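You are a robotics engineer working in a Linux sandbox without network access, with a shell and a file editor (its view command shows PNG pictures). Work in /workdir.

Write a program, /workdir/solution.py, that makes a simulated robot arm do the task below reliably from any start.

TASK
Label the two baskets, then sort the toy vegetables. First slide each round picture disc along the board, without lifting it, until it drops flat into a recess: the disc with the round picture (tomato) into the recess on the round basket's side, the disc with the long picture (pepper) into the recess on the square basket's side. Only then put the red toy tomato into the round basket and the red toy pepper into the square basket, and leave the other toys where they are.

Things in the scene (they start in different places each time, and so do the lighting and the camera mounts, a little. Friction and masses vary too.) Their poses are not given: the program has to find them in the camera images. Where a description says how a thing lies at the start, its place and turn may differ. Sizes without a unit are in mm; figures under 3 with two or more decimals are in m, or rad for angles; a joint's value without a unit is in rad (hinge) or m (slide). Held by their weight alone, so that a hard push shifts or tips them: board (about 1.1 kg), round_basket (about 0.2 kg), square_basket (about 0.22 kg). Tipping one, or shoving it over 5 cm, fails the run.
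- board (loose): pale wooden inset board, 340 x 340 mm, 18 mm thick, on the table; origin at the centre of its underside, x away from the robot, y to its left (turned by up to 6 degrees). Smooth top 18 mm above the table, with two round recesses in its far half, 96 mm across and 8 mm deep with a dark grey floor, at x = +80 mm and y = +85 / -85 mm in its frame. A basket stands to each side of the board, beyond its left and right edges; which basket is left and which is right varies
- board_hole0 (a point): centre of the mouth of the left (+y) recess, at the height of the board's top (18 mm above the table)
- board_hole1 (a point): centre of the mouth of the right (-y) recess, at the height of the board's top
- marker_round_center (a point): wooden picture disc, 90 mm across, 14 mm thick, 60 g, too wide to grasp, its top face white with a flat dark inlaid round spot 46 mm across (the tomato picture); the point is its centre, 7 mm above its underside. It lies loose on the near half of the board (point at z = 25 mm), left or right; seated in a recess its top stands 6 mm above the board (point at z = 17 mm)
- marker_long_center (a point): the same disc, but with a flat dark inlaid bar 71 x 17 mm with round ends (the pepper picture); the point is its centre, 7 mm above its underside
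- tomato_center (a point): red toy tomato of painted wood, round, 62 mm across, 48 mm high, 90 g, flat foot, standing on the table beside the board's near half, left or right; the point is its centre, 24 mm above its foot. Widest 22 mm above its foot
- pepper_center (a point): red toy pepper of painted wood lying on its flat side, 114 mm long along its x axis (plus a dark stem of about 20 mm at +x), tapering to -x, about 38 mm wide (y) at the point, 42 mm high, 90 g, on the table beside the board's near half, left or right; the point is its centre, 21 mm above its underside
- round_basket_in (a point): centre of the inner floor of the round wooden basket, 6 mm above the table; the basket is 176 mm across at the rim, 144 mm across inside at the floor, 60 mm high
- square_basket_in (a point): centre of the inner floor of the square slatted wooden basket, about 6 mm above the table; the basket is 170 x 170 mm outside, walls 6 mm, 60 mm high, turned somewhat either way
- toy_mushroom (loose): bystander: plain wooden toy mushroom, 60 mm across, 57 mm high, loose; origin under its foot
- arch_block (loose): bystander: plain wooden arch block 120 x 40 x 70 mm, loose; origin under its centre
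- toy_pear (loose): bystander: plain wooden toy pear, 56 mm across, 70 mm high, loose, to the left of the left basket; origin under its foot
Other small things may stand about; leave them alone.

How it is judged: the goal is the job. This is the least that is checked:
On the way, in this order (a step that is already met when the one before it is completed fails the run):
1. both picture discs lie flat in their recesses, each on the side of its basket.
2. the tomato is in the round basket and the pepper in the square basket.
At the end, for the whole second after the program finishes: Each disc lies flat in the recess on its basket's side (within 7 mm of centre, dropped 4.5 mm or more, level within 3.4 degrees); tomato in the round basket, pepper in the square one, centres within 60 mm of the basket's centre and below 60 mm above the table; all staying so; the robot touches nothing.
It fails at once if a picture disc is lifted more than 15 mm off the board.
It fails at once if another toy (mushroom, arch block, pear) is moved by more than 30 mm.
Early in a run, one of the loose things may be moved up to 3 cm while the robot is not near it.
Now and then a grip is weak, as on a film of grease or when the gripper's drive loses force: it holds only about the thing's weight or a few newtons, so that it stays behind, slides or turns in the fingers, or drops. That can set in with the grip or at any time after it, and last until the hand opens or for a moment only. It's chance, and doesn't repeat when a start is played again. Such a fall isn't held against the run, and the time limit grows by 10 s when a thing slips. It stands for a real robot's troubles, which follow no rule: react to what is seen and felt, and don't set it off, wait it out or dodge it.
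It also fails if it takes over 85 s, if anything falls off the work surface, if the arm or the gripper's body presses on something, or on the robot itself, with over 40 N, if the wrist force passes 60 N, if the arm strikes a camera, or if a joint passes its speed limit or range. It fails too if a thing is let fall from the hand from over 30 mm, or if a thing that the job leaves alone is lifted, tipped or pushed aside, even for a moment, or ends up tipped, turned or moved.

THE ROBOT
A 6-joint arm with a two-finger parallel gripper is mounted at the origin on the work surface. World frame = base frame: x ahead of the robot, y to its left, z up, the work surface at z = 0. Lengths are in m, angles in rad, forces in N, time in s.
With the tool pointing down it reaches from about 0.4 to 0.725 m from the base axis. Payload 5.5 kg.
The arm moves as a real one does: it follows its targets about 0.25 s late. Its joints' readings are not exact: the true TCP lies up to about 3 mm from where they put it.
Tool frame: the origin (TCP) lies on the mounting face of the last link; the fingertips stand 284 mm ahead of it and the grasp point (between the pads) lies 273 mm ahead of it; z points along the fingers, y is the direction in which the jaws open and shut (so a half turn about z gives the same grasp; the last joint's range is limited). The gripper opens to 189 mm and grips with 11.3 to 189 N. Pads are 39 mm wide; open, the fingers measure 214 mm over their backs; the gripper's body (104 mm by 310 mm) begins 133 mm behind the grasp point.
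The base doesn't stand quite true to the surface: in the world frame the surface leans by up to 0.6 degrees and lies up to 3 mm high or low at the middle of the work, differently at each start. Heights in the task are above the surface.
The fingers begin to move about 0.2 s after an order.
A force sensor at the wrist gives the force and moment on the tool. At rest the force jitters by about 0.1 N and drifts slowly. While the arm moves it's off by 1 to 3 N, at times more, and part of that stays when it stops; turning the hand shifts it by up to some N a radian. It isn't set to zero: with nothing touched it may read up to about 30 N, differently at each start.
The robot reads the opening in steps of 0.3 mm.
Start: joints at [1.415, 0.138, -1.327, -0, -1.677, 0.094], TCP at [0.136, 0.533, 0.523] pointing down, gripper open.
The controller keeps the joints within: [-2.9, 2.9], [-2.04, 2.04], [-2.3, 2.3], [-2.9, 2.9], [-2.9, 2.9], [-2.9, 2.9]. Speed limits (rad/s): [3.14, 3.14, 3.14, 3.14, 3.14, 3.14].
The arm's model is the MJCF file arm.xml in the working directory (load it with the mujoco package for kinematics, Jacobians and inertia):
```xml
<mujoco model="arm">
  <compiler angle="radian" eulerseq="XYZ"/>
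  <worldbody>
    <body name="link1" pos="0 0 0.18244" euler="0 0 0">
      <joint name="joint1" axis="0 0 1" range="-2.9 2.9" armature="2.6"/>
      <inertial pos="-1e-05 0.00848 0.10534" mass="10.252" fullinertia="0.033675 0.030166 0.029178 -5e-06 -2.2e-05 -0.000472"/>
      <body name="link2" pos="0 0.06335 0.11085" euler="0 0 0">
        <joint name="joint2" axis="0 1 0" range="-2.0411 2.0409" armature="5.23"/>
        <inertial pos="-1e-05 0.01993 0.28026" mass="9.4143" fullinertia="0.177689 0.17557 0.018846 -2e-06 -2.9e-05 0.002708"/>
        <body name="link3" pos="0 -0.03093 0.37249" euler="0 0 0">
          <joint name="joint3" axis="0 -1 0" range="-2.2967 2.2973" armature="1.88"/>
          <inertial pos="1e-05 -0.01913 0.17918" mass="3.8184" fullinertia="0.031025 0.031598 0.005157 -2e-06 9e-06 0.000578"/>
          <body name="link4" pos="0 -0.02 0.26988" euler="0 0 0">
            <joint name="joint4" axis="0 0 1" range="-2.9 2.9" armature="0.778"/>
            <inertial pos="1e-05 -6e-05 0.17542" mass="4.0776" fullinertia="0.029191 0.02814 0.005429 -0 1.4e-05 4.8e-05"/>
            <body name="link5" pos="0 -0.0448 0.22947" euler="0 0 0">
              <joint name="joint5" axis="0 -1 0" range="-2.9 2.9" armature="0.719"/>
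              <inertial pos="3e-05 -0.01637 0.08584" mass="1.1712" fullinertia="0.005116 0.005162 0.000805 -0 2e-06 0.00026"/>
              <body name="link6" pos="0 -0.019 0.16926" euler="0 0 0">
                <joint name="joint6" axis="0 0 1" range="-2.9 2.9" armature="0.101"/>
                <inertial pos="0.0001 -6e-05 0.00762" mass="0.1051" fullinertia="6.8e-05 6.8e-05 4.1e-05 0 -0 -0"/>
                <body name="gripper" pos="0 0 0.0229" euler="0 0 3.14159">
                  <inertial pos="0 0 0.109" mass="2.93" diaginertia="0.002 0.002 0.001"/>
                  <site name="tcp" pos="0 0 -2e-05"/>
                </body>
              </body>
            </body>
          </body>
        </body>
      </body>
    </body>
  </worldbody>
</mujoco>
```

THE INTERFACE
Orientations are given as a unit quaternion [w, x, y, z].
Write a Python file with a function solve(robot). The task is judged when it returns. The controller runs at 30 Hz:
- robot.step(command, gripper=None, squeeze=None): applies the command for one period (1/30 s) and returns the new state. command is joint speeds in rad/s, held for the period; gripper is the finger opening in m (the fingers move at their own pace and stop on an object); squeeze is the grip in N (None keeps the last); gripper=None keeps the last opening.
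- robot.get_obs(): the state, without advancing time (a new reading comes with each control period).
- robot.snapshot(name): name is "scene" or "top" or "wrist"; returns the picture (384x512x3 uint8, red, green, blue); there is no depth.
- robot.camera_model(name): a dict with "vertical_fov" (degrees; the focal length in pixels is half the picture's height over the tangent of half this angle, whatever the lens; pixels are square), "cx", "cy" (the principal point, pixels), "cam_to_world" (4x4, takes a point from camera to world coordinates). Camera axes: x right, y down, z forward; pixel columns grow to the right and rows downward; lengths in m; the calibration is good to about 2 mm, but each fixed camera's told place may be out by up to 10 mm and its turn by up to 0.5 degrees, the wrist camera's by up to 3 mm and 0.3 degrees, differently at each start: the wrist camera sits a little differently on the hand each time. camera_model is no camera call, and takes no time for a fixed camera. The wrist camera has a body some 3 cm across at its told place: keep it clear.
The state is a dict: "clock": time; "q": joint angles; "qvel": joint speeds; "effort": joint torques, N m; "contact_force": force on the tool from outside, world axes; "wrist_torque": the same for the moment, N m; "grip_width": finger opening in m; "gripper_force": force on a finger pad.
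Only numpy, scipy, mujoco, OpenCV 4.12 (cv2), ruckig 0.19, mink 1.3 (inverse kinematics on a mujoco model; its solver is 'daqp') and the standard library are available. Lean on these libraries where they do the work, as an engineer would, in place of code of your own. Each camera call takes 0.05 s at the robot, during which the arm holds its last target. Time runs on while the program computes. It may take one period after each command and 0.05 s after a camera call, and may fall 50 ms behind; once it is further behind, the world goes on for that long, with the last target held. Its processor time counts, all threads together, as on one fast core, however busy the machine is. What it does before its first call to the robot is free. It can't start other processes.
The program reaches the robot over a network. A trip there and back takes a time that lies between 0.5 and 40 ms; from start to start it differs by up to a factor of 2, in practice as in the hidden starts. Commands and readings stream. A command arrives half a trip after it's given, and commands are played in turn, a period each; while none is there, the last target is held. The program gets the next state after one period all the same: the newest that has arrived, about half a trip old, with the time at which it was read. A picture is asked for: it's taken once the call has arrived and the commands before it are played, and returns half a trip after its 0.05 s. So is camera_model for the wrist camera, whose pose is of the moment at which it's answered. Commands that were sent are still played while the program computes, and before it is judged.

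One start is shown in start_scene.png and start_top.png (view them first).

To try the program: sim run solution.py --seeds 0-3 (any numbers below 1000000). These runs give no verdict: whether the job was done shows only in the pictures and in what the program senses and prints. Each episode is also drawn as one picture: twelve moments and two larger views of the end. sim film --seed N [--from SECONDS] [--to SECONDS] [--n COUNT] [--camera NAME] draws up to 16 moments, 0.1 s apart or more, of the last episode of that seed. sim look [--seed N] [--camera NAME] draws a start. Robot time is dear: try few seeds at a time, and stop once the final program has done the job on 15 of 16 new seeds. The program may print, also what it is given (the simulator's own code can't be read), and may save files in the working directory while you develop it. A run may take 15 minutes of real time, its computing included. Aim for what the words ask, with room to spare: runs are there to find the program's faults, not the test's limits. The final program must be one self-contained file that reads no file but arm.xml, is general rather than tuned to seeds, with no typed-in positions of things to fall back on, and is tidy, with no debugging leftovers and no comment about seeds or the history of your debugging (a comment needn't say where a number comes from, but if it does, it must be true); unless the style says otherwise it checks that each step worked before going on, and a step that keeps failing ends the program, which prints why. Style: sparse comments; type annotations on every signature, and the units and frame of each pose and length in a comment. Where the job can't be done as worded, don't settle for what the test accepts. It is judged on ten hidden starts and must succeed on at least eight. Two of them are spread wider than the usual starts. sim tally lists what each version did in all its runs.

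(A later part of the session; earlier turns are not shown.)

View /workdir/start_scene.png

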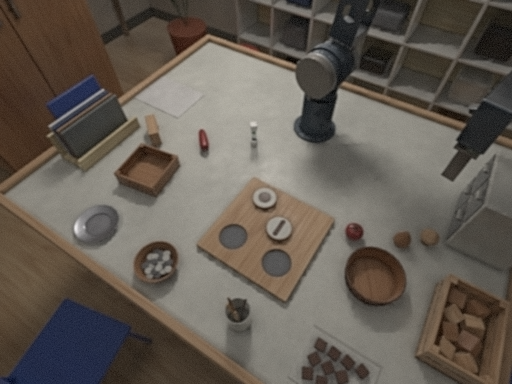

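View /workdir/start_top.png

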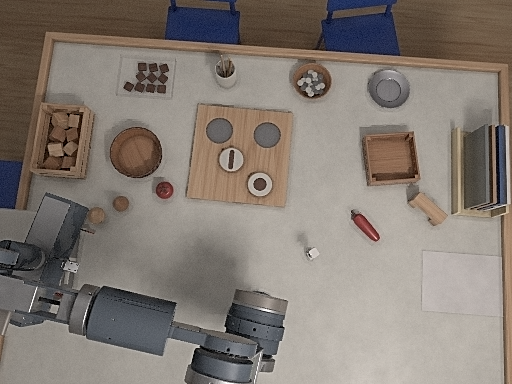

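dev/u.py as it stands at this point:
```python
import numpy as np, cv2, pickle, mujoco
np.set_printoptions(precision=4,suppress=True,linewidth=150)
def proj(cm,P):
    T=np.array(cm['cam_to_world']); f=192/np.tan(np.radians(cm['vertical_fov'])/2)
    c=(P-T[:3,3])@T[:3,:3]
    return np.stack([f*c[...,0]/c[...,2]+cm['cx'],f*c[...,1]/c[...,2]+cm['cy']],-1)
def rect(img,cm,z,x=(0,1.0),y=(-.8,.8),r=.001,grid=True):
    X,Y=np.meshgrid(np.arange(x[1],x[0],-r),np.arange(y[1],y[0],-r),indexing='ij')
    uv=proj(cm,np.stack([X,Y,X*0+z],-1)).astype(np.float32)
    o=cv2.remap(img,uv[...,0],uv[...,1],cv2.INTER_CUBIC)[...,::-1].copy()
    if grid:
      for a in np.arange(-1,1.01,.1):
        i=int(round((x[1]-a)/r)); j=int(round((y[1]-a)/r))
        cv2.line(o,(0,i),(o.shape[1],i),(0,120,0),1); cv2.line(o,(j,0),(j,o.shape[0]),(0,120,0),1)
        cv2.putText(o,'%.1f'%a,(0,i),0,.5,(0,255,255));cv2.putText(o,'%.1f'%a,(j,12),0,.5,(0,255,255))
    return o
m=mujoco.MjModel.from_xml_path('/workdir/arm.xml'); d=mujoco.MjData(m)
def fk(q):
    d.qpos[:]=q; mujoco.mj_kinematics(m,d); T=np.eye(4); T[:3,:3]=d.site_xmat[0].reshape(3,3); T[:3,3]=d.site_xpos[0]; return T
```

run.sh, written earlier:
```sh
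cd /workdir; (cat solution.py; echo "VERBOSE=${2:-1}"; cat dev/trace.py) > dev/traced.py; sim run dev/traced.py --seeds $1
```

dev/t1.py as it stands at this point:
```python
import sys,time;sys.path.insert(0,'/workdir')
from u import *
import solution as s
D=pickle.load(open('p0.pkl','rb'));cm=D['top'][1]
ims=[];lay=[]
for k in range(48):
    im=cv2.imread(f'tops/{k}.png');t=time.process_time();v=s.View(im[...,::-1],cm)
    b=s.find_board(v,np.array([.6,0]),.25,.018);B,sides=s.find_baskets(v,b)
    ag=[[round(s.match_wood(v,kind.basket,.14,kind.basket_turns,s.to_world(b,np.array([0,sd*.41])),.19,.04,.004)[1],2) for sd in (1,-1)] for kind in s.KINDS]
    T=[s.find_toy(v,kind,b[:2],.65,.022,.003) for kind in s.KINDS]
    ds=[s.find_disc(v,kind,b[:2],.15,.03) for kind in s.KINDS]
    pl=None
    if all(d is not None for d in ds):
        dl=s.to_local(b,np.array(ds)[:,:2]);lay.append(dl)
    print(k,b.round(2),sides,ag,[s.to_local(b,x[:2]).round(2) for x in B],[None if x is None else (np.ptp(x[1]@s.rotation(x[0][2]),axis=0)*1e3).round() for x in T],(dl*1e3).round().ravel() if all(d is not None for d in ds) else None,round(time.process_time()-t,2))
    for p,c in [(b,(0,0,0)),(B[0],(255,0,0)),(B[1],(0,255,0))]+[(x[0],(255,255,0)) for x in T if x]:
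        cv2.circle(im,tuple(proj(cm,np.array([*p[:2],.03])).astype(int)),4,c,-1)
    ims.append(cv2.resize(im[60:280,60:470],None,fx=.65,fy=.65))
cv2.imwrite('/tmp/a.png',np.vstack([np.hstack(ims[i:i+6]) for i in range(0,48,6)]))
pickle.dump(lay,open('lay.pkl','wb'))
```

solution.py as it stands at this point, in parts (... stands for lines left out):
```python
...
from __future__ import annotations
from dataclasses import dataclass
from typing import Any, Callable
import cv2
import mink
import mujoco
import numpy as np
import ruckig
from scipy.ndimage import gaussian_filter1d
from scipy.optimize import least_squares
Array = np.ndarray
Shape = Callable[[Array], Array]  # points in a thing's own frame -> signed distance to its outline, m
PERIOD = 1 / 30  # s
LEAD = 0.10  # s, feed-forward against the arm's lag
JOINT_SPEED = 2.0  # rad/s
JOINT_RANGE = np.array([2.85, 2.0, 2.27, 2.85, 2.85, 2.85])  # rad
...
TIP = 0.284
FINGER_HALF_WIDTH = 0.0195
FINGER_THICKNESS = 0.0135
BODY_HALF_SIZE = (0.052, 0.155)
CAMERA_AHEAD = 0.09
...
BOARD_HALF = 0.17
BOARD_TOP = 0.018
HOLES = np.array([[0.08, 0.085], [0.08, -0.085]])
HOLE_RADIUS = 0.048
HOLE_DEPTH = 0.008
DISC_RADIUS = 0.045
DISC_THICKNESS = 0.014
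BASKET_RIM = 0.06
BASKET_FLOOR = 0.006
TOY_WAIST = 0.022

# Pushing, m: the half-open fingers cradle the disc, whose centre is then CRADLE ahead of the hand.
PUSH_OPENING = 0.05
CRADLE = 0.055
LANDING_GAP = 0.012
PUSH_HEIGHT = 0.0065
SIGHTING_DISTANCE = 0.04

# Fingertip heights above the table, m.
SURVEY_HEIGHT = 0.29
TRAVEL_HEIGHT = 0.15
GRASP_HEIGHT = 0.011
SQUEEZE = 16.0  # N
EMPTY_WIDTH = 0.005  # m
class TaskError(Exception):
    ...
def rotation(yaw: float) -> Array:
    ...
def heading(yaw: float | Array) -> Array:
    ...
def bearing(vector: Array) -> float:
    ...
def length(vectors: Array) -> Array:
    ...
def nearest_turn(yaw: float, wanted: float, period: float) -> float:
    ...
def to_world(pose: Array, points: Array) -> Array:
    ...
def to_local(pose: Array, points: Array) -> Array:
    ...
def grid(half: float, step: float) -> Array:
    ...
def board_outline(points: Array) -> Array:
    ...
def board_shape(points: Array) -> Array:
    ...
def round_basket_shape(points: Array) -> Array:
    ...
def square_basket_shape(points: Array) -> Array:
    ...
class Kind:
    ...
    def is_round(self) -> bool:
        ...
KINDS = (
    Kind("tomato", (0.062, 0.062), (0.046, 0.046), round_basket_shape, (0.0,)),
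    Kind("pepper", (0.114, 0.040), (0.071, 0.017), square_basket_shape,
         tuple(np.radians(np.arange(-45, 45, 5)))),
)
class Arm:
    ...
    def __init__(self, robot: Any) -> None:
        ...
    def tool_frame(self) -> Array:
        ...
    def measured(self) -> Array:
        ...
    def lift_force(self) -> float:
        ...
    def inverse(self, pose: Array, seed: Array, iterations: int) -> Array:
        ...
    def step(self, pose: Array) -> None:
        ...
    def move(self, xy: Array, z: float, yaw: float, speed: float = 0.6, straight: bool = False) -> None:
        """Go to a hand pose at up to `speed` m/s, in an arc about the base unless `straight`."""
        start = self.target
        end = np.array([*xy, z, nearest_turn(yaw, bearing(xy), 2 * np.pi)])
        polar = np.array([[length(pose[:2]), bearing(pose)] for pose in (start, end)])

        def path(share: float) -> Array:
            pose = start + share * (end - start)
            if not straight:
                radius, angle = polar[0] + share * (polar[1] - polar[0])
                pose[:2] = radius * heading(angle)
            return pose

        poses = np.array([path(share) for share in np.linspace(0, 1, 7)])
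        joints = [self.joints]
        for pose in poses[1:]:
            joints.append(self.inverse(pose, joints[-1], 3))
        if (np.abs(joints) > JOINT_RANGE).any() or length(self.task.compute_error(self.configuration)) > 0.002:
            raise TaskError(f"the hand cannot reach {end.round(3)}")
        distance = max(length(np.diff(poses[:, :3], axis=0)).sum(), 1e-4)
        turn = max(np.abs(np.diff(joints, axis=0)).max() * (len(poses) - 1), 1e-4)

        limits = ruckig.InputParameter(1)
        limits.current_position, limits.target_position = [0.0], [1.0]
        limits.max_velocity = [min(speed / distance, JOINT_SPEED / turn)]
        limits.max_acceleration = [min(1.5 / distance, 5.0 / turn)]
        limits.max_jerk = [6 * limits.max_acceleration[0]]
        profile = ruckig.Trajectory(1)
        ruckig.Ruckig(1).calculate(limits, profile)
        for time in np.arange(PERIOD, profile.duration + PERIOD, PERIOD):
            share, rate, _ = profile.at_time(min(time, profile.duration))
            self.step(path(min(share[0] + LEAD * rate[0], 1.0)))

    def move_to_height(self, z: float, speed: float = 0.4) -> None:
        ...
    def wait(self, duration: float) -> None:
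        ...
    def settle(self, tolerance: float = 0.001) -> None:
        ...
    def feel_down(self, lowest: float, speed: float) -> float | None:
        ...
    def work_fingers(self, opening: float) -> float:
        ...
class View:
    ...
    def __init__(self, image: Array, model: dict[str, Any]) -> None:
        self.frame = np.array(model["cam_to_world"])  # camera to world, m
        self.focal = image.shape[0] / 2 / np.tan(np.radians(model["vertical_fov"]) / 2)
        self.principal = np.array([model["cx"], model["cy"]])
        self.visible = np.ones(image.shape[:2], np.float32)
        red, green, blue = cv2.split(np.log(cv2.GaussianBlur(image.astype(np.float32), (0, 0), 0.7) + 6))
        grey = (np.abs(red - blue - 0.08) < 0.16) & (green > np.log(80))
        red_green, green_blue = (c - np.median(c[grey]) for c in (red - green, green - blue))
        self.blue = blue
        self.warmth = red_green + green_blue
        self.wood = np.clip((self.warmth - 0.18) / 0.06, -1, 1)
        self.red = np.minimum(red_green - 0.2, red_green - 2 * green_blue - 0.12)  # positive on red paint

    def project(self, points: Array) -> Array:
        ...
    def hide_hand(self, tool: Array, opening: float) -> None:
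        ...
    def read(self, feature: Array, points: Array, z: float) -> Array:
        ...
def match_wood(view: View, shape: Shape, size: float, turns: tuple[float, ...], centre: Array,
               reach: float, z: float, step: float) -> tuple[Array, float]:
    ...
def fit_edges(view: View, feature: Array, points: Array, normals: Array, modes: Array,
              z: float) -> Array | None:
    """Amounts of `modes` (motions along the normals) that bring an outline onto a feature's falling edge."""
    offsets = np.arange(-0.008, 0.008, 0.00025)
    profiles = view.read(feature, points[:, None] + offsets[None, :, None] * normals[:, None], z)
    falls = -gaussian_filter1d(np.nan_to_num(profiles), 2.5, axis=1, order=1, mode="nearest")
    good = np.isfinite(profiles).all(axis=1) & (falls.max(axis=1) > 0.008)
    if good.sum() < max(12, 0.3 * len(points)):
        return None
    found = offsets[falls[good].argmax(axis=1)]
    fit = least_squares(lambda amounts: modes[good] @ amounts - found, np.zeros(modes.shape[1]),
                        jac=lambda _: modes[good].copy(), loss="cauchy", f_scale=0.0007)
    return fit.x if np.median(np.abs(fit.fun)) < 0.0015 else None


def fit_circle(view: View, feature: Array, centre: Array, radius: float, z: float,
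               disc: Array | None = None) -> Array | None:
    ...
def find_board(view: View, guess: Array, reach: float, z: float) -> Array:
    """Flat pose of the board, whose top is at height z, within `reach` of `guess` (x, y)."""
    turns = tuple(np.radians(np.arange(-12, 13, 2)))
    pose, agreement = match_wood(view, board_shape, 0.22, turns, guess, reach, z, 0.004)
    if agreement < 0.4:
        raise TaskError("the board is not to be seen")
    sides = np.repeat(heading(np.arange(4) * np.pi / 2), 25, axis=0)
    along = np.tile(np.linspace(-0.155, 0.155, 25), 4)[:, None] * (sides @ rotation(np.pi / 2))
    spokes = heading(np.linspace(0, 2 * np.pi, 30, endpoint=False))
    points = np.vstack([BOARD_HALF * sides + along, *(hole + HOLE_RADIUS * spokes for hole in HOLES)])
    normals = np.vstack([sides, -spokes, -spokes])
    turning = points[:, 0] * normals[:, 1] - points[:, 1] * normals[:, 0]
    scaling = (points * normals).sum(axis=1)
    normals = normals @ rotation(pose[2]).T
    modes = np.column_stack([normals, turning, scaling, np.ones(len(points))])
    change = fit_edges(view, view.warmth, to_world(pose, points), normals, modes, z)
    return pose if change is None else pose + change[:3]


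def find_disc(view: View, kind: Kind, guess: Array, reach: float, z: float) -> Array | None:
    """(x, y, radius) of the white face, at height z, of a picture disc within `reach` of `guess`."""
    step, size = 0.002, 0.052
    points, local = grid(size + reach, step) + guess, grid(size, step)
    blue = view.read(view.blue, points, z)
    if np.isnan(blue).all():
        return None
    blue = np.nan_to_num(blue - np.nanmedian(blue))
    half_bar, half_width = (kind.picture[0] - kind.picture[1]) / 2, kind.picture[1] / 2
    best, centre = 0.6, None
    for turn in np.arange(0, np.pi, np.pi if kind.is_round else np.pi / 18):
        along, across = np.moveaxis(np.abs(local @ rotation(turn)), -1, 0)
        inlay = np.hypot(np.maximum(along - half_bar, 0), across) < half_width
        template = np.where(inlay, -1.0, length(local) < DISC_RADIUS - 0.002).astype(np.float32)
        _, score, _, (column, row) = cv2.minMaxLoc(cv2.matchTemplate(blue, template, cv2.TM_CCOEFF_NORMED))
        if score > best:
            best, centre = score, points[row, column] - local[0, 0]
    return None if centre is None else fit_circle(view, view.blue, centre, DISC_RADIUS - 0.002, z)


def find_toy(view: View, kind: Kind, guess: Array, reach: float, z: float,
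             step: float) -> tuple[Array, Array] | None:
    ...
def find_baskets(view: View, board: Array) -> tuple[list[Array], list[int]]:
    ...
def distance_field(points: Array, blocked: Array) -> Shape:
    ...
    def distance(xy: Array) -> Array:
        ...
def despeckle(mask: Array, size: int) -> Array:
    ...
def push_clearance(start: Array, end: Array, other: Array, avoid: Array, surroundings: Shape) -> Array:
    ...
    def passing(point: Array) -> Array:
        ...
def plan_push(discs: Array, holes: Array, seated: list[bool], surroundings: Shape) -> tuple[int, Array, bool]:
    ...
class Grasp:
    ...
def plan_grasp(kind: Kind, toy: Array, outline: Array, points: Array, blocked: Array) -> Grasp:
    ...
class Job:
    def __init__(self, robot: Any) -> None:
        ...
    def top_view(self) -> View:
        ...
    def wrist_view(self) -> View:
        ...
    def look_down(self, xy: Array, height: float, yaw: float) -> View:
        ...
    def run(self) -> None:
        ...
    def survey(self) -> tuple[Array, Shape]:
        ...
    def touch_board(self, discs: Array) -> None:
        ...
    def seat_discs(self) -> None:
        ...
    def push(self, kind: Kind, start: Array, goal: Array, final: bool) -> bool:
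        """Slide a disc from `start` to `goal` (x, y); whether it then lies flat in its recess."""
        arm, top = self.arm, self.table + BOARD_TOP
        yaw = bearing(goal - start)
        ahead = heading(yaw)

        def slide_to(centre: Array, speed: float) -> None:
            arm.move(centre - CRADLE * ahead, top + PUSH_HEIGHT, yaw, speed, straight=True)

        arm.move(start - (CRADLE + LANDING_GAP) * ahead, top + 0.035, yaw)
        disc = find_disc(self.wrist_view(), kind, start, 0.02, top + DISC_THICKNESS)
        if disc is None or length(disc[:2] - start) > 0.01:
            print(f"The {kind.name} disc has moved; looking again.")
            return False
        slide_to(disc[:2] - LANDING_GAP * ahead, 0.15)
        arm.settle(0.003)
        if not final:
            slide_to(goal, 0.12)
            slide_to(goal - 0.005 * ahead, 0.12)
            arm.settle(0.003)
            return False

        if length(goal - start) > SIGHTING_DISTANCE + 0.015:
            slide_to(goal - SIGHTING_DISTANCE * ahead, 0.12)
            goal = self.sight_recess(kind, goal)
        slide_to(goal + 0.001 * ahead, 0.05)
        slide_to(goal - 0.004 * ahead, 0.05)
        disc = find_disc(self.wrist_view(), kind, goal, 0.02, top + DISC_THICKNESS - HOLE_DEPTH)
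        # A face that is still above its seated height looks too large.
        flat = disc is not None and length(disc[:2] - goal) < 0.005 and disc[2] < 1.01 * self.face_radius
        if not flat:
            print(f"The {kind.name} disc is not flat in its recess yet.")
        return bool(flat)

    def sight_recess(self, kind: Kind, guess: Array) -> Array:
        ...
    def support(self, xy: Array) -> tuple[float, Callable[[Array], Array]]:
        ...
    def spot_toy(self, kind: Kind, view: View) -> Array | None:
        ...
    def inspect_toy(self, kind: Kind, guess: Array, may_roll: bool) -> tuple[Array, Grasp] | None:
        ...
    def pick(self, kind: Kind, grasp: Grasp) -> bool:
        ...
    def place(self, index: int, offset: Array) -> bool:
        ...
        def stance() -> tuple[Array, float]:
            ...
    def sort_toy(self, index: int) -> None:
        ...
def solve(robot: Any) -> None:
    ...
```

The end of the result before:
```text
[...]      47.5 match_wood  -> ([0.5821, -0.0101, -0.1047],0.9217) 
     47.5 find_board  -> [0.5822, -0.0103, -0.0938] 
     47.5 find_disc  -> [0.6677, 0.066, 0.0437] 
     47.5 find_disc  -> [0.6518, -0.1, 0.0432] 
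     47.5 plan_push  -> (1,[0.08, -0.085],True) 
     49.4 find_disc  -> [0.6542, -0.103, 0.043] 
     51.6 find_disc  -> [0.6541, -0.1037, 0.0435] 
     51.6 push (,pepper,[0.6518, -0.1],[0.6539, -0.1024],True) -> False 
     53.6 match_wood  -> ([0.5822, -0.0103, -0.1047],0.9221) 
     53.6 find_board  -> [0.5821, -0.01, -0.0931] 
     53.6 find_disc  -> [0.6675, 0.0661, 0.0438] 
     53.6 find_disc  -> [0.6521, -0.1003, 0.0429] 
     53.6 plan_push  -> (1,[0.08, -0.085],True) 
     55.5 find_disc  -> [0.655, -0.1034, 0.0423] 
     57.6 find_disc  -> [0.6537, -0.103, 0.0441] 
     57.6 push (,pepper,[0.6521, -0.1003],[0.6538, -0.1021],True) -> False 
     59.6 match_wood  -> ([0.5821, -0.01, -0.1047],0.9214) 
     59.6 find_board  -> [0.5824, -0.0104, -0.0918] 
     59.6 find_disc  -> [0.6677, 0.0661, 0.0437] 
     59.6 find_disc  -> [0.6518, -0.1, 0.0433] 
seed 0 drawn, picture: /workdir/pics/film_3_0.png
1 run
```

```bash
cd /workdir/dev; cat > sn.py <<'E'
import sys,glob
from u import *
R=pickle.load(open(sorted(glob.glob(f'runs/{sys.argv[1]}*'))[0],'rb'))
idx=[int(a) for a in sys.argv[2:]] or range(len(R['snaps']))
ims=[]
for i in idx:
    im,m,st=R['snaps'][i];x=im[...,::-1].copy();cv2.putText(x,'%d t=%.1f'%(i,st['clock']),(5,375),0,.7,(0,255,255),2);ims.append(x)
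c=3 if len(ims)<=12 else 5
while len(ims)%c: ims.append(ims[0]*0)
o=np.vstack([np.hstack(ims[i:i+c]) for i in range(0,len(ims),c)])
cv2.imwrite('/tmp/a.png',o if c==3 else cv2.resize(o,None,fx=.7,fy=.7,interpolation=cv2.INTER_AREA))
E
python sn.py 000 1 2 3 4 5 7 8 10 11; python -c "
from u import *
import glob
R=pickle.load(open(glob.glob('runs/000*')[0],'rb'))
cv2.imwrite('/tmp/b.png',np.hstack([cv2.resize(R['snaps'][i][0][50:240,180:350,::-1],None,fx=3,fy=3,interpolation=cv2.INTER_CUBIC) for i in (3,4,8)]))
L=np.array(R['log']);k=(L[:,0]>8)&(L[:,0]<13)
for l in L[k][::3]:
    T=fk(l[5:11]);print(l[:4],T[:3,3]+.284*T[:3,2],l[11:14].round(1))
"
```

View /tmp/a.png

View /tmp/b.png

```text
[ 8.0167  0.5262 -0.1169  0.0548] [ 0.5275 -0.1164  0.0562] [  6.4  11.6 -20.1]
[ 8.1167  0.5262 -0.1169  0.0548] [ 0.527  -0.1168  0.0558] [  6.5  12.  -20.1]
[ 8.3     0.5263 -0.1169  0.0543] [ 0.5266 -0.1171  0.0554] [  6.7  11.9 -20. ]
[ 8.4     0.5268 -0.1182  0.0436] [ 0.5266 -0.1172  0.0553] [  6.5  11.8 -19.5]
[ 8.5     0.5277 -0.1201  0.0284] [ 0.5273 -0.1176  0.0541] [  6.4  12.2 -19. ]
[ 8.6     0.5278 -0.1204  0.0263] [ 0.5285 -0.1186  0.0476] [  7.1  11.4 -19.6]
[ 8.7     0.5278 -0.1204  0.0263] [ 0.5283 -0.1196  0.0383] [  6.5  11.2 -21. ]
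[ 8.8     0.5278 -0.1204  0.0263] [ 0.5281 -0.1202  0.0325] [  6.8  11.9 -21.1]
[ 8.9     0.5278 -0.1204  0.0263] [ 0.5281 -0.1205  0.0295] [  6.5  11.6 -20.6]
[ 9.      0.5292 -0.1184  0.0263] [ 0.5281 -0.1206  0.0281] [  6.5  11.5 -20. ]
[ 9.1     0.5377 -0.1069  0.0263] [ 0.5282 -0.1207  0.0273] [  6.4  11.7 -19.5]
[ 9.2     0.5456 -0.0961  0.0263] [ 0.5275 -0.1184  0.0248] [  6.5   9.5 -19.3]
[ 9.3     0.5527 -0.0864  0.0263] [ 0.5314 -0.1113  0.0231] [  5.3  10.9 -21.3]
[ 9.4     0.5598 -0.0768  0.0263] [ 0.5404 -0.1024  0.0242] [  5.5  11.4 -19.2]
[ 9.5     0.5669 -0.0671  0.0263] [ 0.5489 -0.0927  0.0253] [  6.2  11.8 -19.9]
[ 9.6     0.574  -0.0574  0.0263] [ 0.5562 -0.0828  0.026 ] [  7.5  11.1 -19. ]
[ 9.7     0.5812 -0.0477  0.0263] [ 0.5635 -0.073   0.0264] [  6.7  11.9 -20.3]
[ 9.8     0.5883 -0.0381  0.0263] [ 0.5707 -0.0632  0.0266] [  6.5  11.9 -19.9]
[ 9.9     0.5954 -0.0284  0.0263] [ 0.5778 -0.0535  0.0267] [  5.8  12.1 -20.5]
[10.      0.6025 -0.0187  0.0263] [ 0.5849 -0.0439  0.0268] [  6.4  12.5 -20.7]
[10.1     0.6096 -0.0091  0.0263] [ 0.592  -0.0342  0.0268] [  7.   11.7 -20.1]
[10.2     0.6102 -0.0082  0.0263] [ 0.5991 -0.0246  0.0268] [  6.6  12.8 -20.6]
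[10.3     0.6102 -0.0082  0.0263] [ 0.6047 -0.0169  0.0268] [  7.4  12.5 -19.8]
[10.4     0.6102 -0.0082  0.0263] [ 0.6078 -0.0125  0.0268] [  6.7  12.6 -20. ]
[10.5     0.6102 -0.0082  0.0263] [ 0.6092 -0.0104  0.0268] [  6.8  12.  -19.8]
[10.6     0.6102 -0.0082  0.0263] [ 0.61   -0.0094  0.0269] [  6.7  11.8 -20. ]
[10.7     0.6102 -0.0082  0.0263] [ 0.6103 -0.009   0.0268] [  6.8  11.7 -19.8]
[10.8833  0.6136 -0.004   0.0263] [ 0.6105 -0.0087  0.0268] [  6.3  11.6 -19.7]
[10.9833  0.6173  0.0006  0.0263] [ 0.6112 -0.0078  0.0268] [  6.   10.8 -20.1]
[11.0833  0.6205  0.0044  0.0263] [ 0.6134 -0.0051  0.0268] [  6.2  11.1 -20.5]
[11.1833  0.6236  0.0083  0.0263] [ 0.6162 -0.0016  0.0268] [  6.   11.8 -20.4]
[11.2833  0.6268  0.0122  0.0263] [0.6192 0.0025 0.0267] [  6.   11.7 -19.9]
[11.3833  0.6299  0.0161  0.0263] [0.6223 0.0064 0.0267] [  6.2  11.4 -19.8]
[11.4833  0.6331  0.02    0.0263] [0.6254 0.0102 0.0268] [  6.4  11.7 -20.5]
[11.5833  0.6362  0.0238  0.0263] [0.6285 0.0141 0.0268] [  6.3  11.9 -20.3]
[11.6833  0.6368  0.0245  0.0263] [0.6317 0.0179 0.0268] [  6.7  11.3 -19.5]
[11.7833  0.6368  0.0245  0.0263] [0.6343 0.0211 0.0268] [  7.2  11.8 -20. ]
[11.8833  0.6338  0.0207  0.0263] [0.6357 0.023  0.0267] [  6.8  11.9 -20.4]
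[11.9833  0.6337  0.0206  0.0263] [0.636  0.0233 0.0268] [  6.4  12.1 -20. ]
[12.0833  0.6337  0.0206  0.0263] [0.636  0.0233 0.0268] [  6.7  12.  -20.1]
[12.1833  0.6337  0.0206  0.0263] [0.636  0.0233 0.0267] [  7.   11.9 -20.6]
[12.2833  0.6337  0.0206  0.0263] [0.6364 0.0231 0.0276] [  6.5  12.1 -20.2]
[12.3833  0.6337  0.0206  0.0263] [0.6357 0.0223 0.0278] [  6.4  12.1 -20. ]
[12.4833  0.6337  0.0206  0.0263] [0.6347 0.0216 0.0274] [  6.5  12.  -20. ]
[12.5833  0.6337  0.0206  0.0263] [0.6341 0.0211 0.0271] [  6.7  12.  -20.1]
[12.7667  0.6337  0.0206  0.0288] [0.6335 0.0207 0.0269] [  6.6  11.9 -19.9]
[12.8667  0.6337  0.0206  0.0438] [0.6336 0.0206 0.0271] [  6.6  11.9 -20.5]
[12.9667  0.6337  0.0206  0.0593] [0.633  0.0206 0.0289] [  9.1  11.8 -20.7]
```

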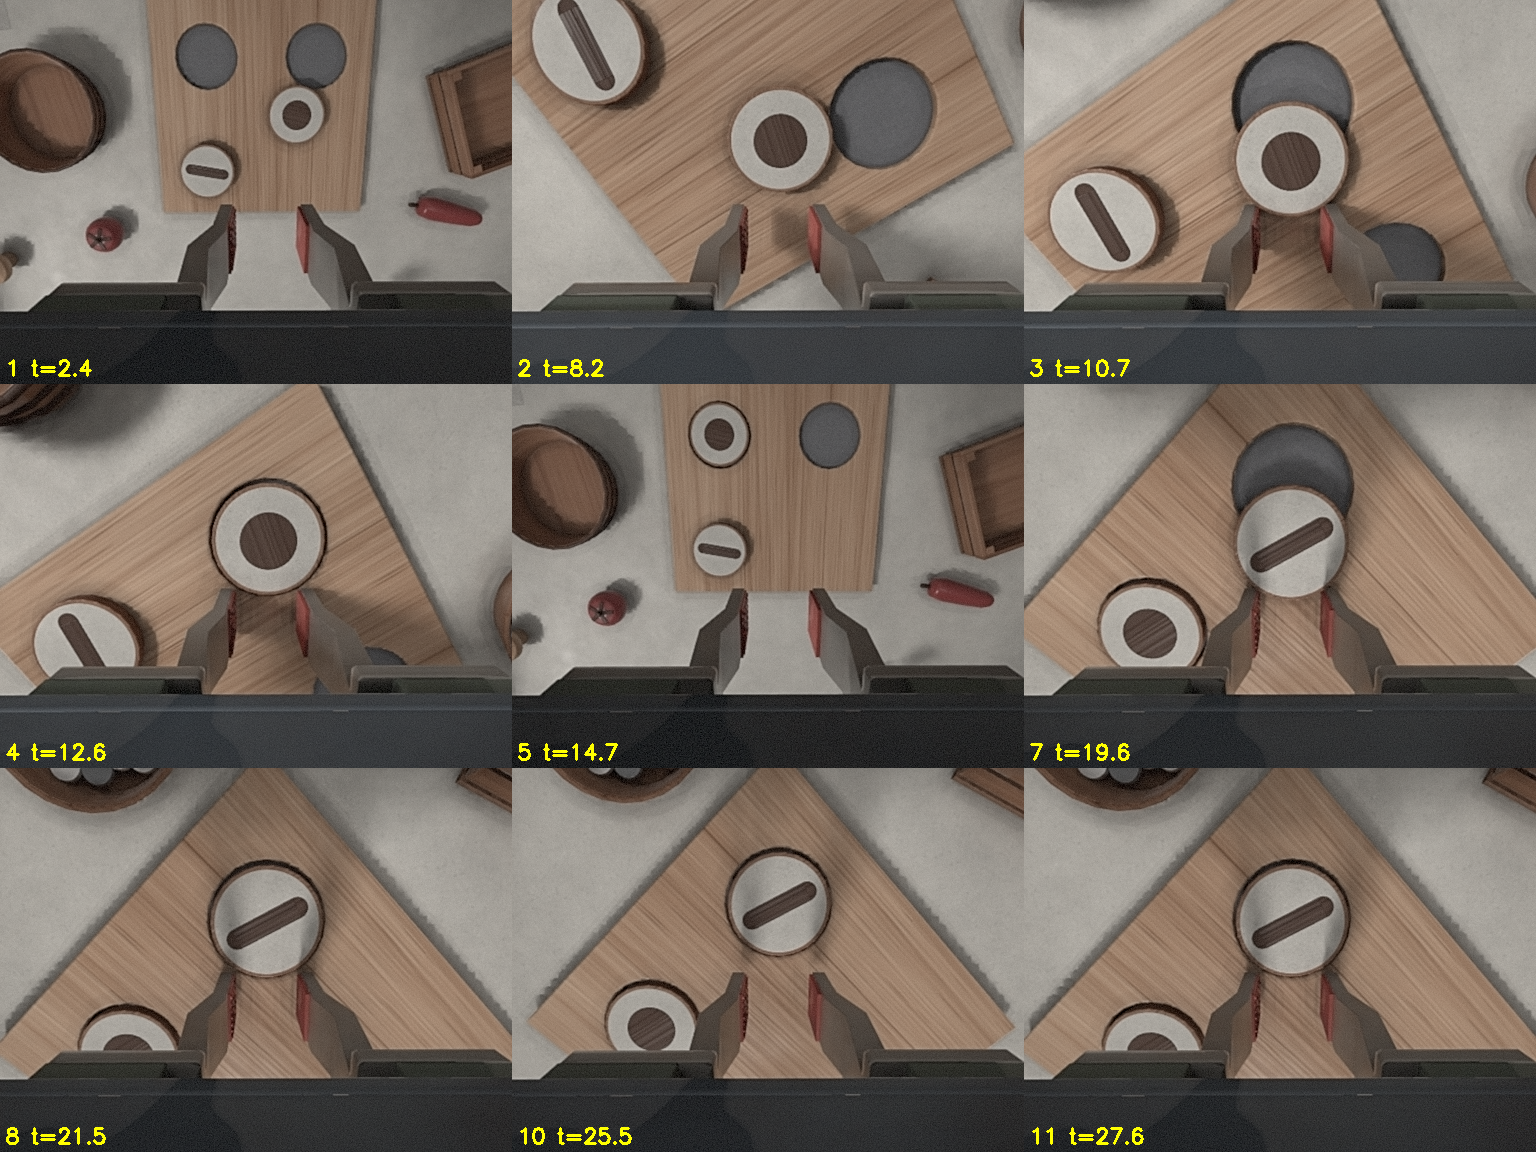

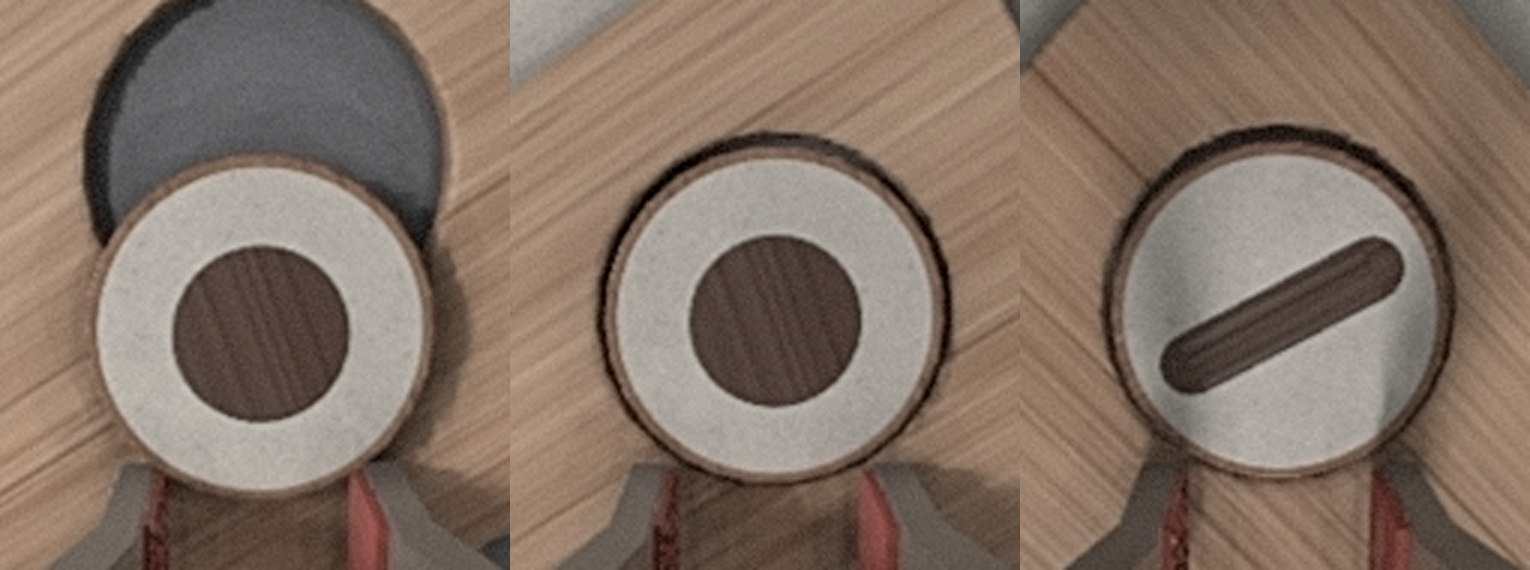

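```bash
cd /workdir; cat > dev/ed.py <<'E'
class Ed:
    def __enter__(s): s.s=open('/workdir/solution.py').read(); return s.rep
    def rep(s,a,b):
        assert s.s.count(a)==1,(s.s.count(a),a); s.s=s.s.replace(a,b)
    def __exit__(s,t,*a):
        if t is None: open('/workdir/solution.py','w').write(s.s)
E
cd dev; python - <<'E'
from ed import Ed
with Ed() as rep:
    rep('''    falls = -gaussian_filter1d(np.nan_to_num(profiles), 2.5, axis=1, order=1, mode="nearest")
    good = np.isfinite(profiles).all(axis=1) & (falls.max(axis=1) > 0.008)
''','''    falls = -gaussian_filter1d(np.nan_to_num(profiles), 1.5, axis=1, order=1, mode="nearest")
    good = np.isfinite(profiles).all(axis=1) & (falls.max(axis=1) > 0.008)
''')
    rep('''    found = offsets[falls[good].argmax(axis=1)]
''','''    falls = falls[good]
    peaks = (falls > 0.5 * falls.max(axis=1, keepdims=True)) & (falls >= np.roll(falls, -1, axis=1))
    found = offsets[peaks.argmax(axis=1)]
''')
    rep("onto a feature's falling edge","onto a feature's first fall")
    rep("        self.blue = blue\n","        self.blue = blue\n        self.whiteness = image[..., 2].astype(np.float32) / 128\n")
    rep("fit_circle(view, view.blue, centre","fit_circle(view, view.whiteness, centre")
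    rep("min(1.5 / distance, 5.0 / turn)","min(min(1.5, 4 * speed) / distance, 5.0 / turn)")
    rep("PUSH_HEIGHT = 0.0065","PUSH_HEIGHT = 0.007")
    rep("goal + 0.001 * ahead","goal + 0.002 * ahead")
E
cat > t3.py <<'E'
import sys,glob;sys.path.insert(0,'/workdir')
from u import *
import solution as s
R=pickle.load(open(glob.glob('runs/000*')[0],'rb'))
for i,k,dz in [(1,0,14),(1,1,14),(2,0,14),(3,0,14),(4,0,6),(5,0,6),(6,1,14),(7,1,14),(8,1,6),(9,1,6),(10,1,6),(11,1,6),(14,1,6),(17,1,6),(20,1,6)]:
    im,cm,o=R['snaps'][i];v=s.View(im,cm);v.hide_hand(fk(o['q']),o['grip_width'])
    print(i,k,dz,s.find_disc(v,s.KINDS[k],np.array([.58,0]),.15,.0198+dz/1e3).round(5)*1e3, s.find_board(v,np.array([.58,0]),.05,.0198) if i in(1,5,9) else '')
E
python t3.py
```

```text
1 0 14 [567.07 -62.84  41.82] [ 0.5808 -0.008  -0.1057]
1 1 14 [492.26  89.49  41.79] [ 0.5808 -0.008  -0.1057]
Traceback (most recent call last):
  File "/workdir/dev/t3.py", line 7, in <module>
    print(i,k,dz,s.find_disc(v,s.KINDS[k],np.array([.58,0]),.15,.0198+dz/1e3).round(5)*1e3, s.find_board(v,np.array([.58,0]),.05,.0198) if i in(1,5,9) else '')
                 ^^^^^^^^^^^^^^^^^^^^^^^^^^^^^^^^^^^^^^^^^^^^^^^^^^^^^^^^^^^^^^^^^^
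AttributeError: 'NoneType' object has no attribute 'round'
```

```bash
cd /workdir/dev; cat > t4.py <<'E'
import sys,glob;sys.path.insert(0,'/workdir')
from u import *
import solution as s
R=pickle.load(open(glob.glob('runs/000*')[0],'rb'))
out=[]
for i,c,z,r,ch in [(2,(.5663,-.0664),.0338,.043,'whiteness'),(4,(.668,.064),.0258,.043,'whiteness'),(8,(.6536,-.1029),.0258,.043,'whiteness'),(1,(.668,.067),.0158,.047,'warmth'),(3,(.668,.067),.0158,.047,'warmth')]:
    im,cm,o=R['snaps'][i];v=s.View(im,cm)
    n=s.heading(np.linspace(0,6.28,90));P=np.array(c)+(r+np.arange(-.008,.008,.00025))[None,:,None]*n[:,None]
    pr=v.read(getattr(v,ch),P,z)*(1 if ch=='whiteness' else -1);g=-s.gaussian_filter1d(pr,1.5,axis=1,order=1,mode='nearest');print(np.median(g.max(1)))
    out.append(np.vstack([cv2.normalize(pr,None,0,255,cv2.NORM_MINMAX),np.clip(g/g.max(1,keepdims=True),0,1)*255]))
    print(s.fit_circle(v,getattr(v,ch)*(1 if ch=='whiteness' else -1),np.array(c),r,z))
cv2.imwrite('/tmp/a.png',cv2.resize(np.hstack(out),None,fx=4,fy=4,interpolation=0))
E
python t4.py
```

View /tmp/a.png

```text
0.09080654
[ 0.5678 -0.0662  0.0416]
0.09756518
[0.6678 0.0635 0.0417]
0.08454674
[ 0.6519 -0.1007  0.0415]
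0.017793946
[0.6684 0.0674 0.0452]
0.027170045
[0.6689 0.0649 0.0459]
[ WARN:0@0.432] global loadsave.cpp:1063 imwrite_ Unsupported depth image for selected encoder is fallbacked to CV_8U.
```

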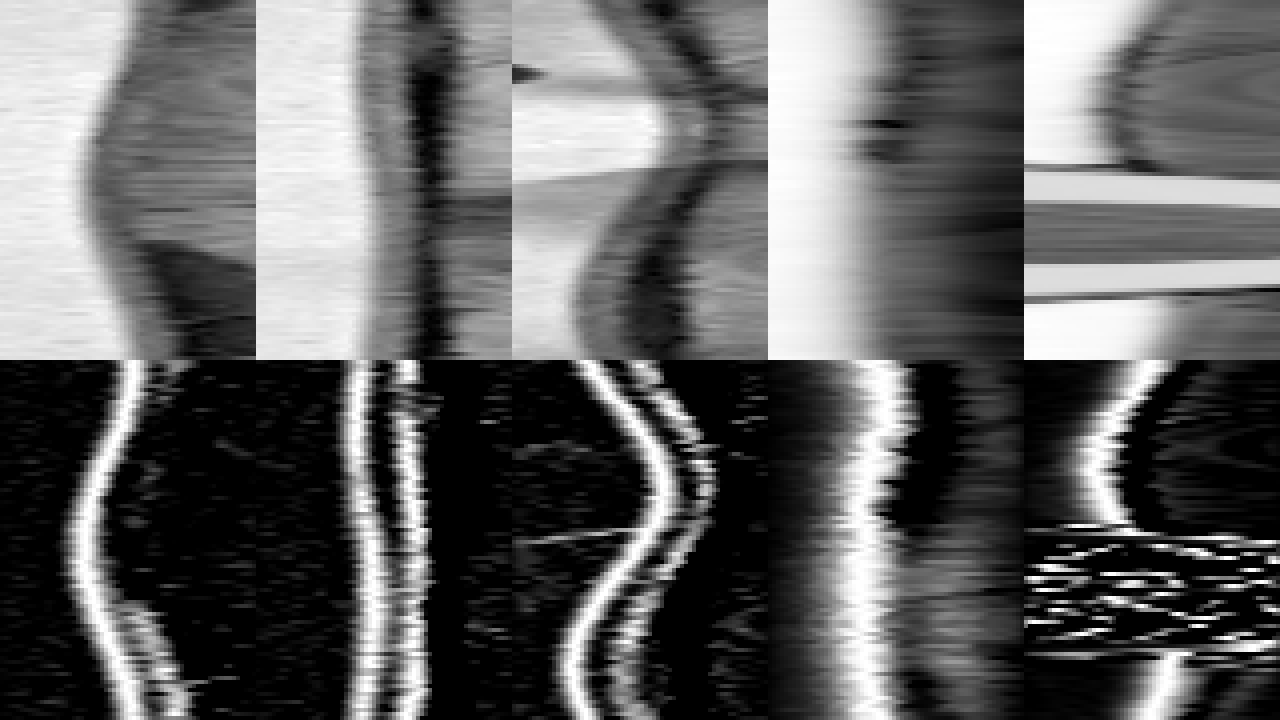

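```bash
cd /workdir/dev; python - <<'E'
from ed import Ed
with Ed() as rep:
    rep('''    if np.isnan(blue).all():
        return None
    blue = np.nan_to_num(blue - np.nanmedian(blue))
''','''    unseen = np.isnan(blue)
    if unseen.all():
        return None
    # A blank area would make the normalised correlation meaningless.
    blue[unseen] = np.nanmedian(blue) + np.random.default_rng(0).normal(0, 0.1, unseen.sum())
''')
    rep('''jac=lambda _: modes[good].copy(), loss="cauchy", f_scale=0.0007)''','''jac=lambda _: modes[good].copy(), loss="soft_l1", f_scale=0.0003, gtol=None)''')
    rep('''    change = fit_edges(view, view.warmth, to_world(pose, points), normals, modes, z)
''','''    change = fit_edges(view, -view.warmth, to_world(pose, points), -normals, -modes, z)
''')
E
python t3.py; python t1.py | cut -c1-75 | head -20
```

```text
1 0 14 [567.1  -62.82  41.82] [ 0.5805 -0.0098 -0.0965]
1 1 14 [492.31  89.49  41.81] [ 0.5805 -0.0098 -0.0965]
2 0 14 [567.83 -66.17  41.63] 
3 0 14 [642.06  33.01  41.71] 
4 0 6 [667.76  63.48  41.73] 
5 0 6 [667.25  67.23  42.03] [ 0.5799 -0.0098 -0.0954]
6 1 14 [492.63  88.41  41.75] 
7 1 14 [627.09 -68.66  41.53] 
8 1 6 [ 651.85 -100.67   41.46] 
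9 1 6 [ 650.42 -100.87   41.54] [ 0.5804 -0.0098 -0.0925]
10 1 6 [ 651.94 -100.75   41.47] 
11 1 6 [ 651.89 -100.8    41.45] 
14 1 6 [ 651.72 -100.96   41.46] 
17 1 6 [ 651.71 -100.91   41.48] 
20 1 6 [ 651.74 -100.93   41.48] 
0 [ 0.59 -0.01 -0.1 ] [0, 1] [[0.89, 0.42], [0.68, 0.7]] [array([-0.  ,  0.
1 [0.59 0.1  0.1 ] [0, 1] [[0.96, 0.55], [0.66, 0.89]] [array([-0.09,  0.29
2 [ 0.57 -0.01 -0.04] [0, 1] [[0.94, 0.48], [0.67, 0.79]] [array([0.01, 0.3
3 [ 0.59 -0.1  -0.03] [1, 0] [[0.5, 0.94], [0.81, 0.65]] [array([-0.08, -0.
4 [ 0.58  0.05 -0.17] [1, 0] [[0.5, 0.95], [0.82, 0.66]] [array([ 0.01, -0.
5 [0.54 0.12 0.  ] [1, 0] [[0.52, 0.95], [0.84, 0.66]] [array([ 0.01, -0.4 
6 [ 0.53 -0.03 -0.07] [0, 1] [[0.93, 0.46], [0.68, 0.78]] [array([0.02, 0.4
7 [ 0.56 -0.01 -0.16] [0, 1] [[0.92, 0.52], [0.68, 0.83]] [array([-0.05,  0
8 [ 0.53 -0.02  0.07] [0, 1] [[0.89, 0.48], [0.67, 0.8]] [array([0.14, 0.3 
9 [0.56 0.04 0.07] [1, 0] [[0.47, 0.95], [0.74, 0.67]] [array([-0.06, -0.44
10 [ 0.6  -0.09 -0.14] [1, 0] [[0.48, 0.94], [0.79, 0.67]] [array([-0.03, -
11 [ 0.56 -0.13 -0.14] [1, 0] [[0.48, 0.94], [0.74, 0.66]] [array([ 0.03, -
12 [ 0.54  0.04 -0.03] [1, 0] [[0.49, 0.94], [0.77, 0.65]] [array([-0.01, -
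13 [ 0.54 -0.05 -0.07] [0, 1] [[0.94, 0.54], [0.65, 0.85]] [array([0.02, 0.
14 [0.6  0.11 0.03] [0, 1] [[0.89, 0.57], [0.67, 0.91]] [array([-0.06,  0.3
15 [ 0.53 -0.08 -0.14] [0, 1] [[0.94, 0.54], [0.65, 0.85]] [array([-0.05,  
16 [ 0.54  0.03 -0.1 ] [0, 1] [[0.94, 0.45], [0.68, 0.78]] [array([-0.06,  
17 [ 0.55 -0.02 -0.07] [1, 0] [[0.56, 0.93], [0.86, 0.64]] [array([-0.01, -
18 [ 0.52 -0.08 -0.14] [1, 0] [[0.57, 0.91], [0.9, 0.66]] [array([ 0.03, -0
19 [ 0.54  0.03 -0.1 ] [0, 1] [[0.93, 0.55], [0.66, 0.9]] [array([0.01, 0.3
```

```bash
cd /workdir/dev; sed -i 's/1.01 \* self.face_radius/1.008 * self.face_radius/' ../solution.py; bash run.sh 0 | grep -v match_wood; python sn.py 001
```

View /tmp/a.png

```text
seed 0: ran (52.15 s, 0.31 s of it while the program computed)
  peaks (forces smoothed over 0.04 s; joint_speed as a share of its limit): {'wrist_N': 15.31, 'joint_speed': 0.61}
  printed:
    Both discs are seated and both vegetables are in their baskets.
    record 001_a437
      0.0 find_board  -> [0.588, -0.012, -0.1047] 
      2.4 find_board  -> [0.5806, -0.0097, -0.0967] 
      2.4 find_disc  -> [0.567, -0.0635, 0.0423] 
      2.4 find_disc  -> [0.4912, 0.0905, 0.0424] 
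      5.9 feel_down (,0.0080,0.0070) -> 0.0198 
      6.4 plan_push  -> (0,[0.08, 0.085],True) 
      8.2 find_disc  -> [0.5678, -0.0662, 0.0417] 
     10.9 find_disc  -> [0.6421, 0.0332, 0.0417] 
     10.9 sight_recess (,tomato,[0.6684, 0.0672]) -> [0.6709, 0.0665] [0.0024, -0.0005]
     13.1 find_disc  -> [0.6696, 0.0649, 0.0417] 
     13.1 push (,tomato,[0.567, -0.0635],[0.6684, 0.0672],True) -> True 
     15.2 find_board  -> [0.5823, -0.0104, -0.0962] 
     15.2 find_disc  -> [0.6687, 0.0657, 0.0416] 
     15.2 find_disc  -> [0.4933, 0.0891, 0.0422] 
     15.2 plan_push  -> (1,[0.08, -0.085],True) 
     17.1 find_disc  -> [0.4938, 0.0863, 0.0417] 
     20.3 find_disc  -> [0.6278, -0.0718, 0.0415] 
     20.3 sight_recess (,pepper,[0.6537, -0.1027]) -> [0.6539, -0.1031] [0.002, -0.0003]
     22.6 find_disc  -> [0.6533, -0.1029, 0.0415] 
     22.6 push (,pepper,[0.4933, 0.0891],[0.6537, -0.1027],True) -> True 
     24.6 find_board  -> [0.5823, -0.0101, -0.0934] 
     24.6 find_disc  -> [0.6685, 0.0667, 0.0417] 
     24.6 find_disc  -> [0.652, -0.101, 0.0413] 
     26.3 plan_grasp  -> G(xy=[0.411, 0.2921] yaw=0.62 open=0.0865 clr=0.0120) 
     26.3 inspect_toy (,tomato,[0.406, 0.2836, 1.3821]) -> ([0.411, 0.2921, -0.0115],G(xy=[0.411, 0.2921] yaw=0.62 open=0.0865 clr=0.0120)) 
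     29.0 work_fingers (,0.0000) -> 0.0611 
     30.0 pick (,tomato,G(xy=[0.411, 0.2921] yaw=0.62 open=0.0865 clr=0.0120)) -> True 
     34.9 feel_down (,0.0108,0.0110) -> 0.0191 
     35.4 work_fingers (,0.0780) -> 0.0779 
     36.1 place (,0,[0.0, 0.0]) -> True 
     37.3 plan_grasp  -> G(xy=[0.6105, 0.3226] yaw=-0.04 open=0.0894 clr=0.0120) 
     37.3 inspect_toy (,tomato,[0.6114, 0.322, 0.4848]) -> ([0.6105, 0.3226, -0.9984],G(xy=[0.6105, 0.3226] yaw=-0.04 open=0.0894 clr=0.0120)) 
     39.3 plan_grasp  -> G(xy=[0.381, -0.3142] yaw=-1.90 open=0.0653 clr=0.0128) 
     39.3 inspect_toy (,pepper,[0.3788, -0.3095, 1.2478]) -> ([0.381, -0.3142, 1.241],G(xy=[0.381, -0.3142] yaw=-1.90 open=0.0653 clr=0.0128)) 
     41.8 work_fingers (,0.0000) -> 0.0398 
     42.8 pick (,pepper,G(xy=[0.381, -0.3142] yaw=-1.90 open=0.0653 clr=0.0128)) -> True 
     48.2 feel_down (,0.0108,0.0110) -> 0.0187 
     48.7 work_fingers (,0.0560) -> 0.0560 
     49.4 place (,1,[0.0, 0.0]) -> True 
     50.7 plan_grasp  -> G(xy=[0.5525, -0.383] yaw=-0.54 open=0.0692 clr=0.0130) 
     50.7 inspect_toy (,pepper,[0.5517, -0.3835, -0.5236]) -> ([0.5525, -0.383, -0.5363],G(xy=[0.5525, -0.383] yaw=-0.54 open=0.0692 clr=0.0130)) 
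seed 0 drawn, picture: /workdir/pics/film_4_0.png
1 run
```

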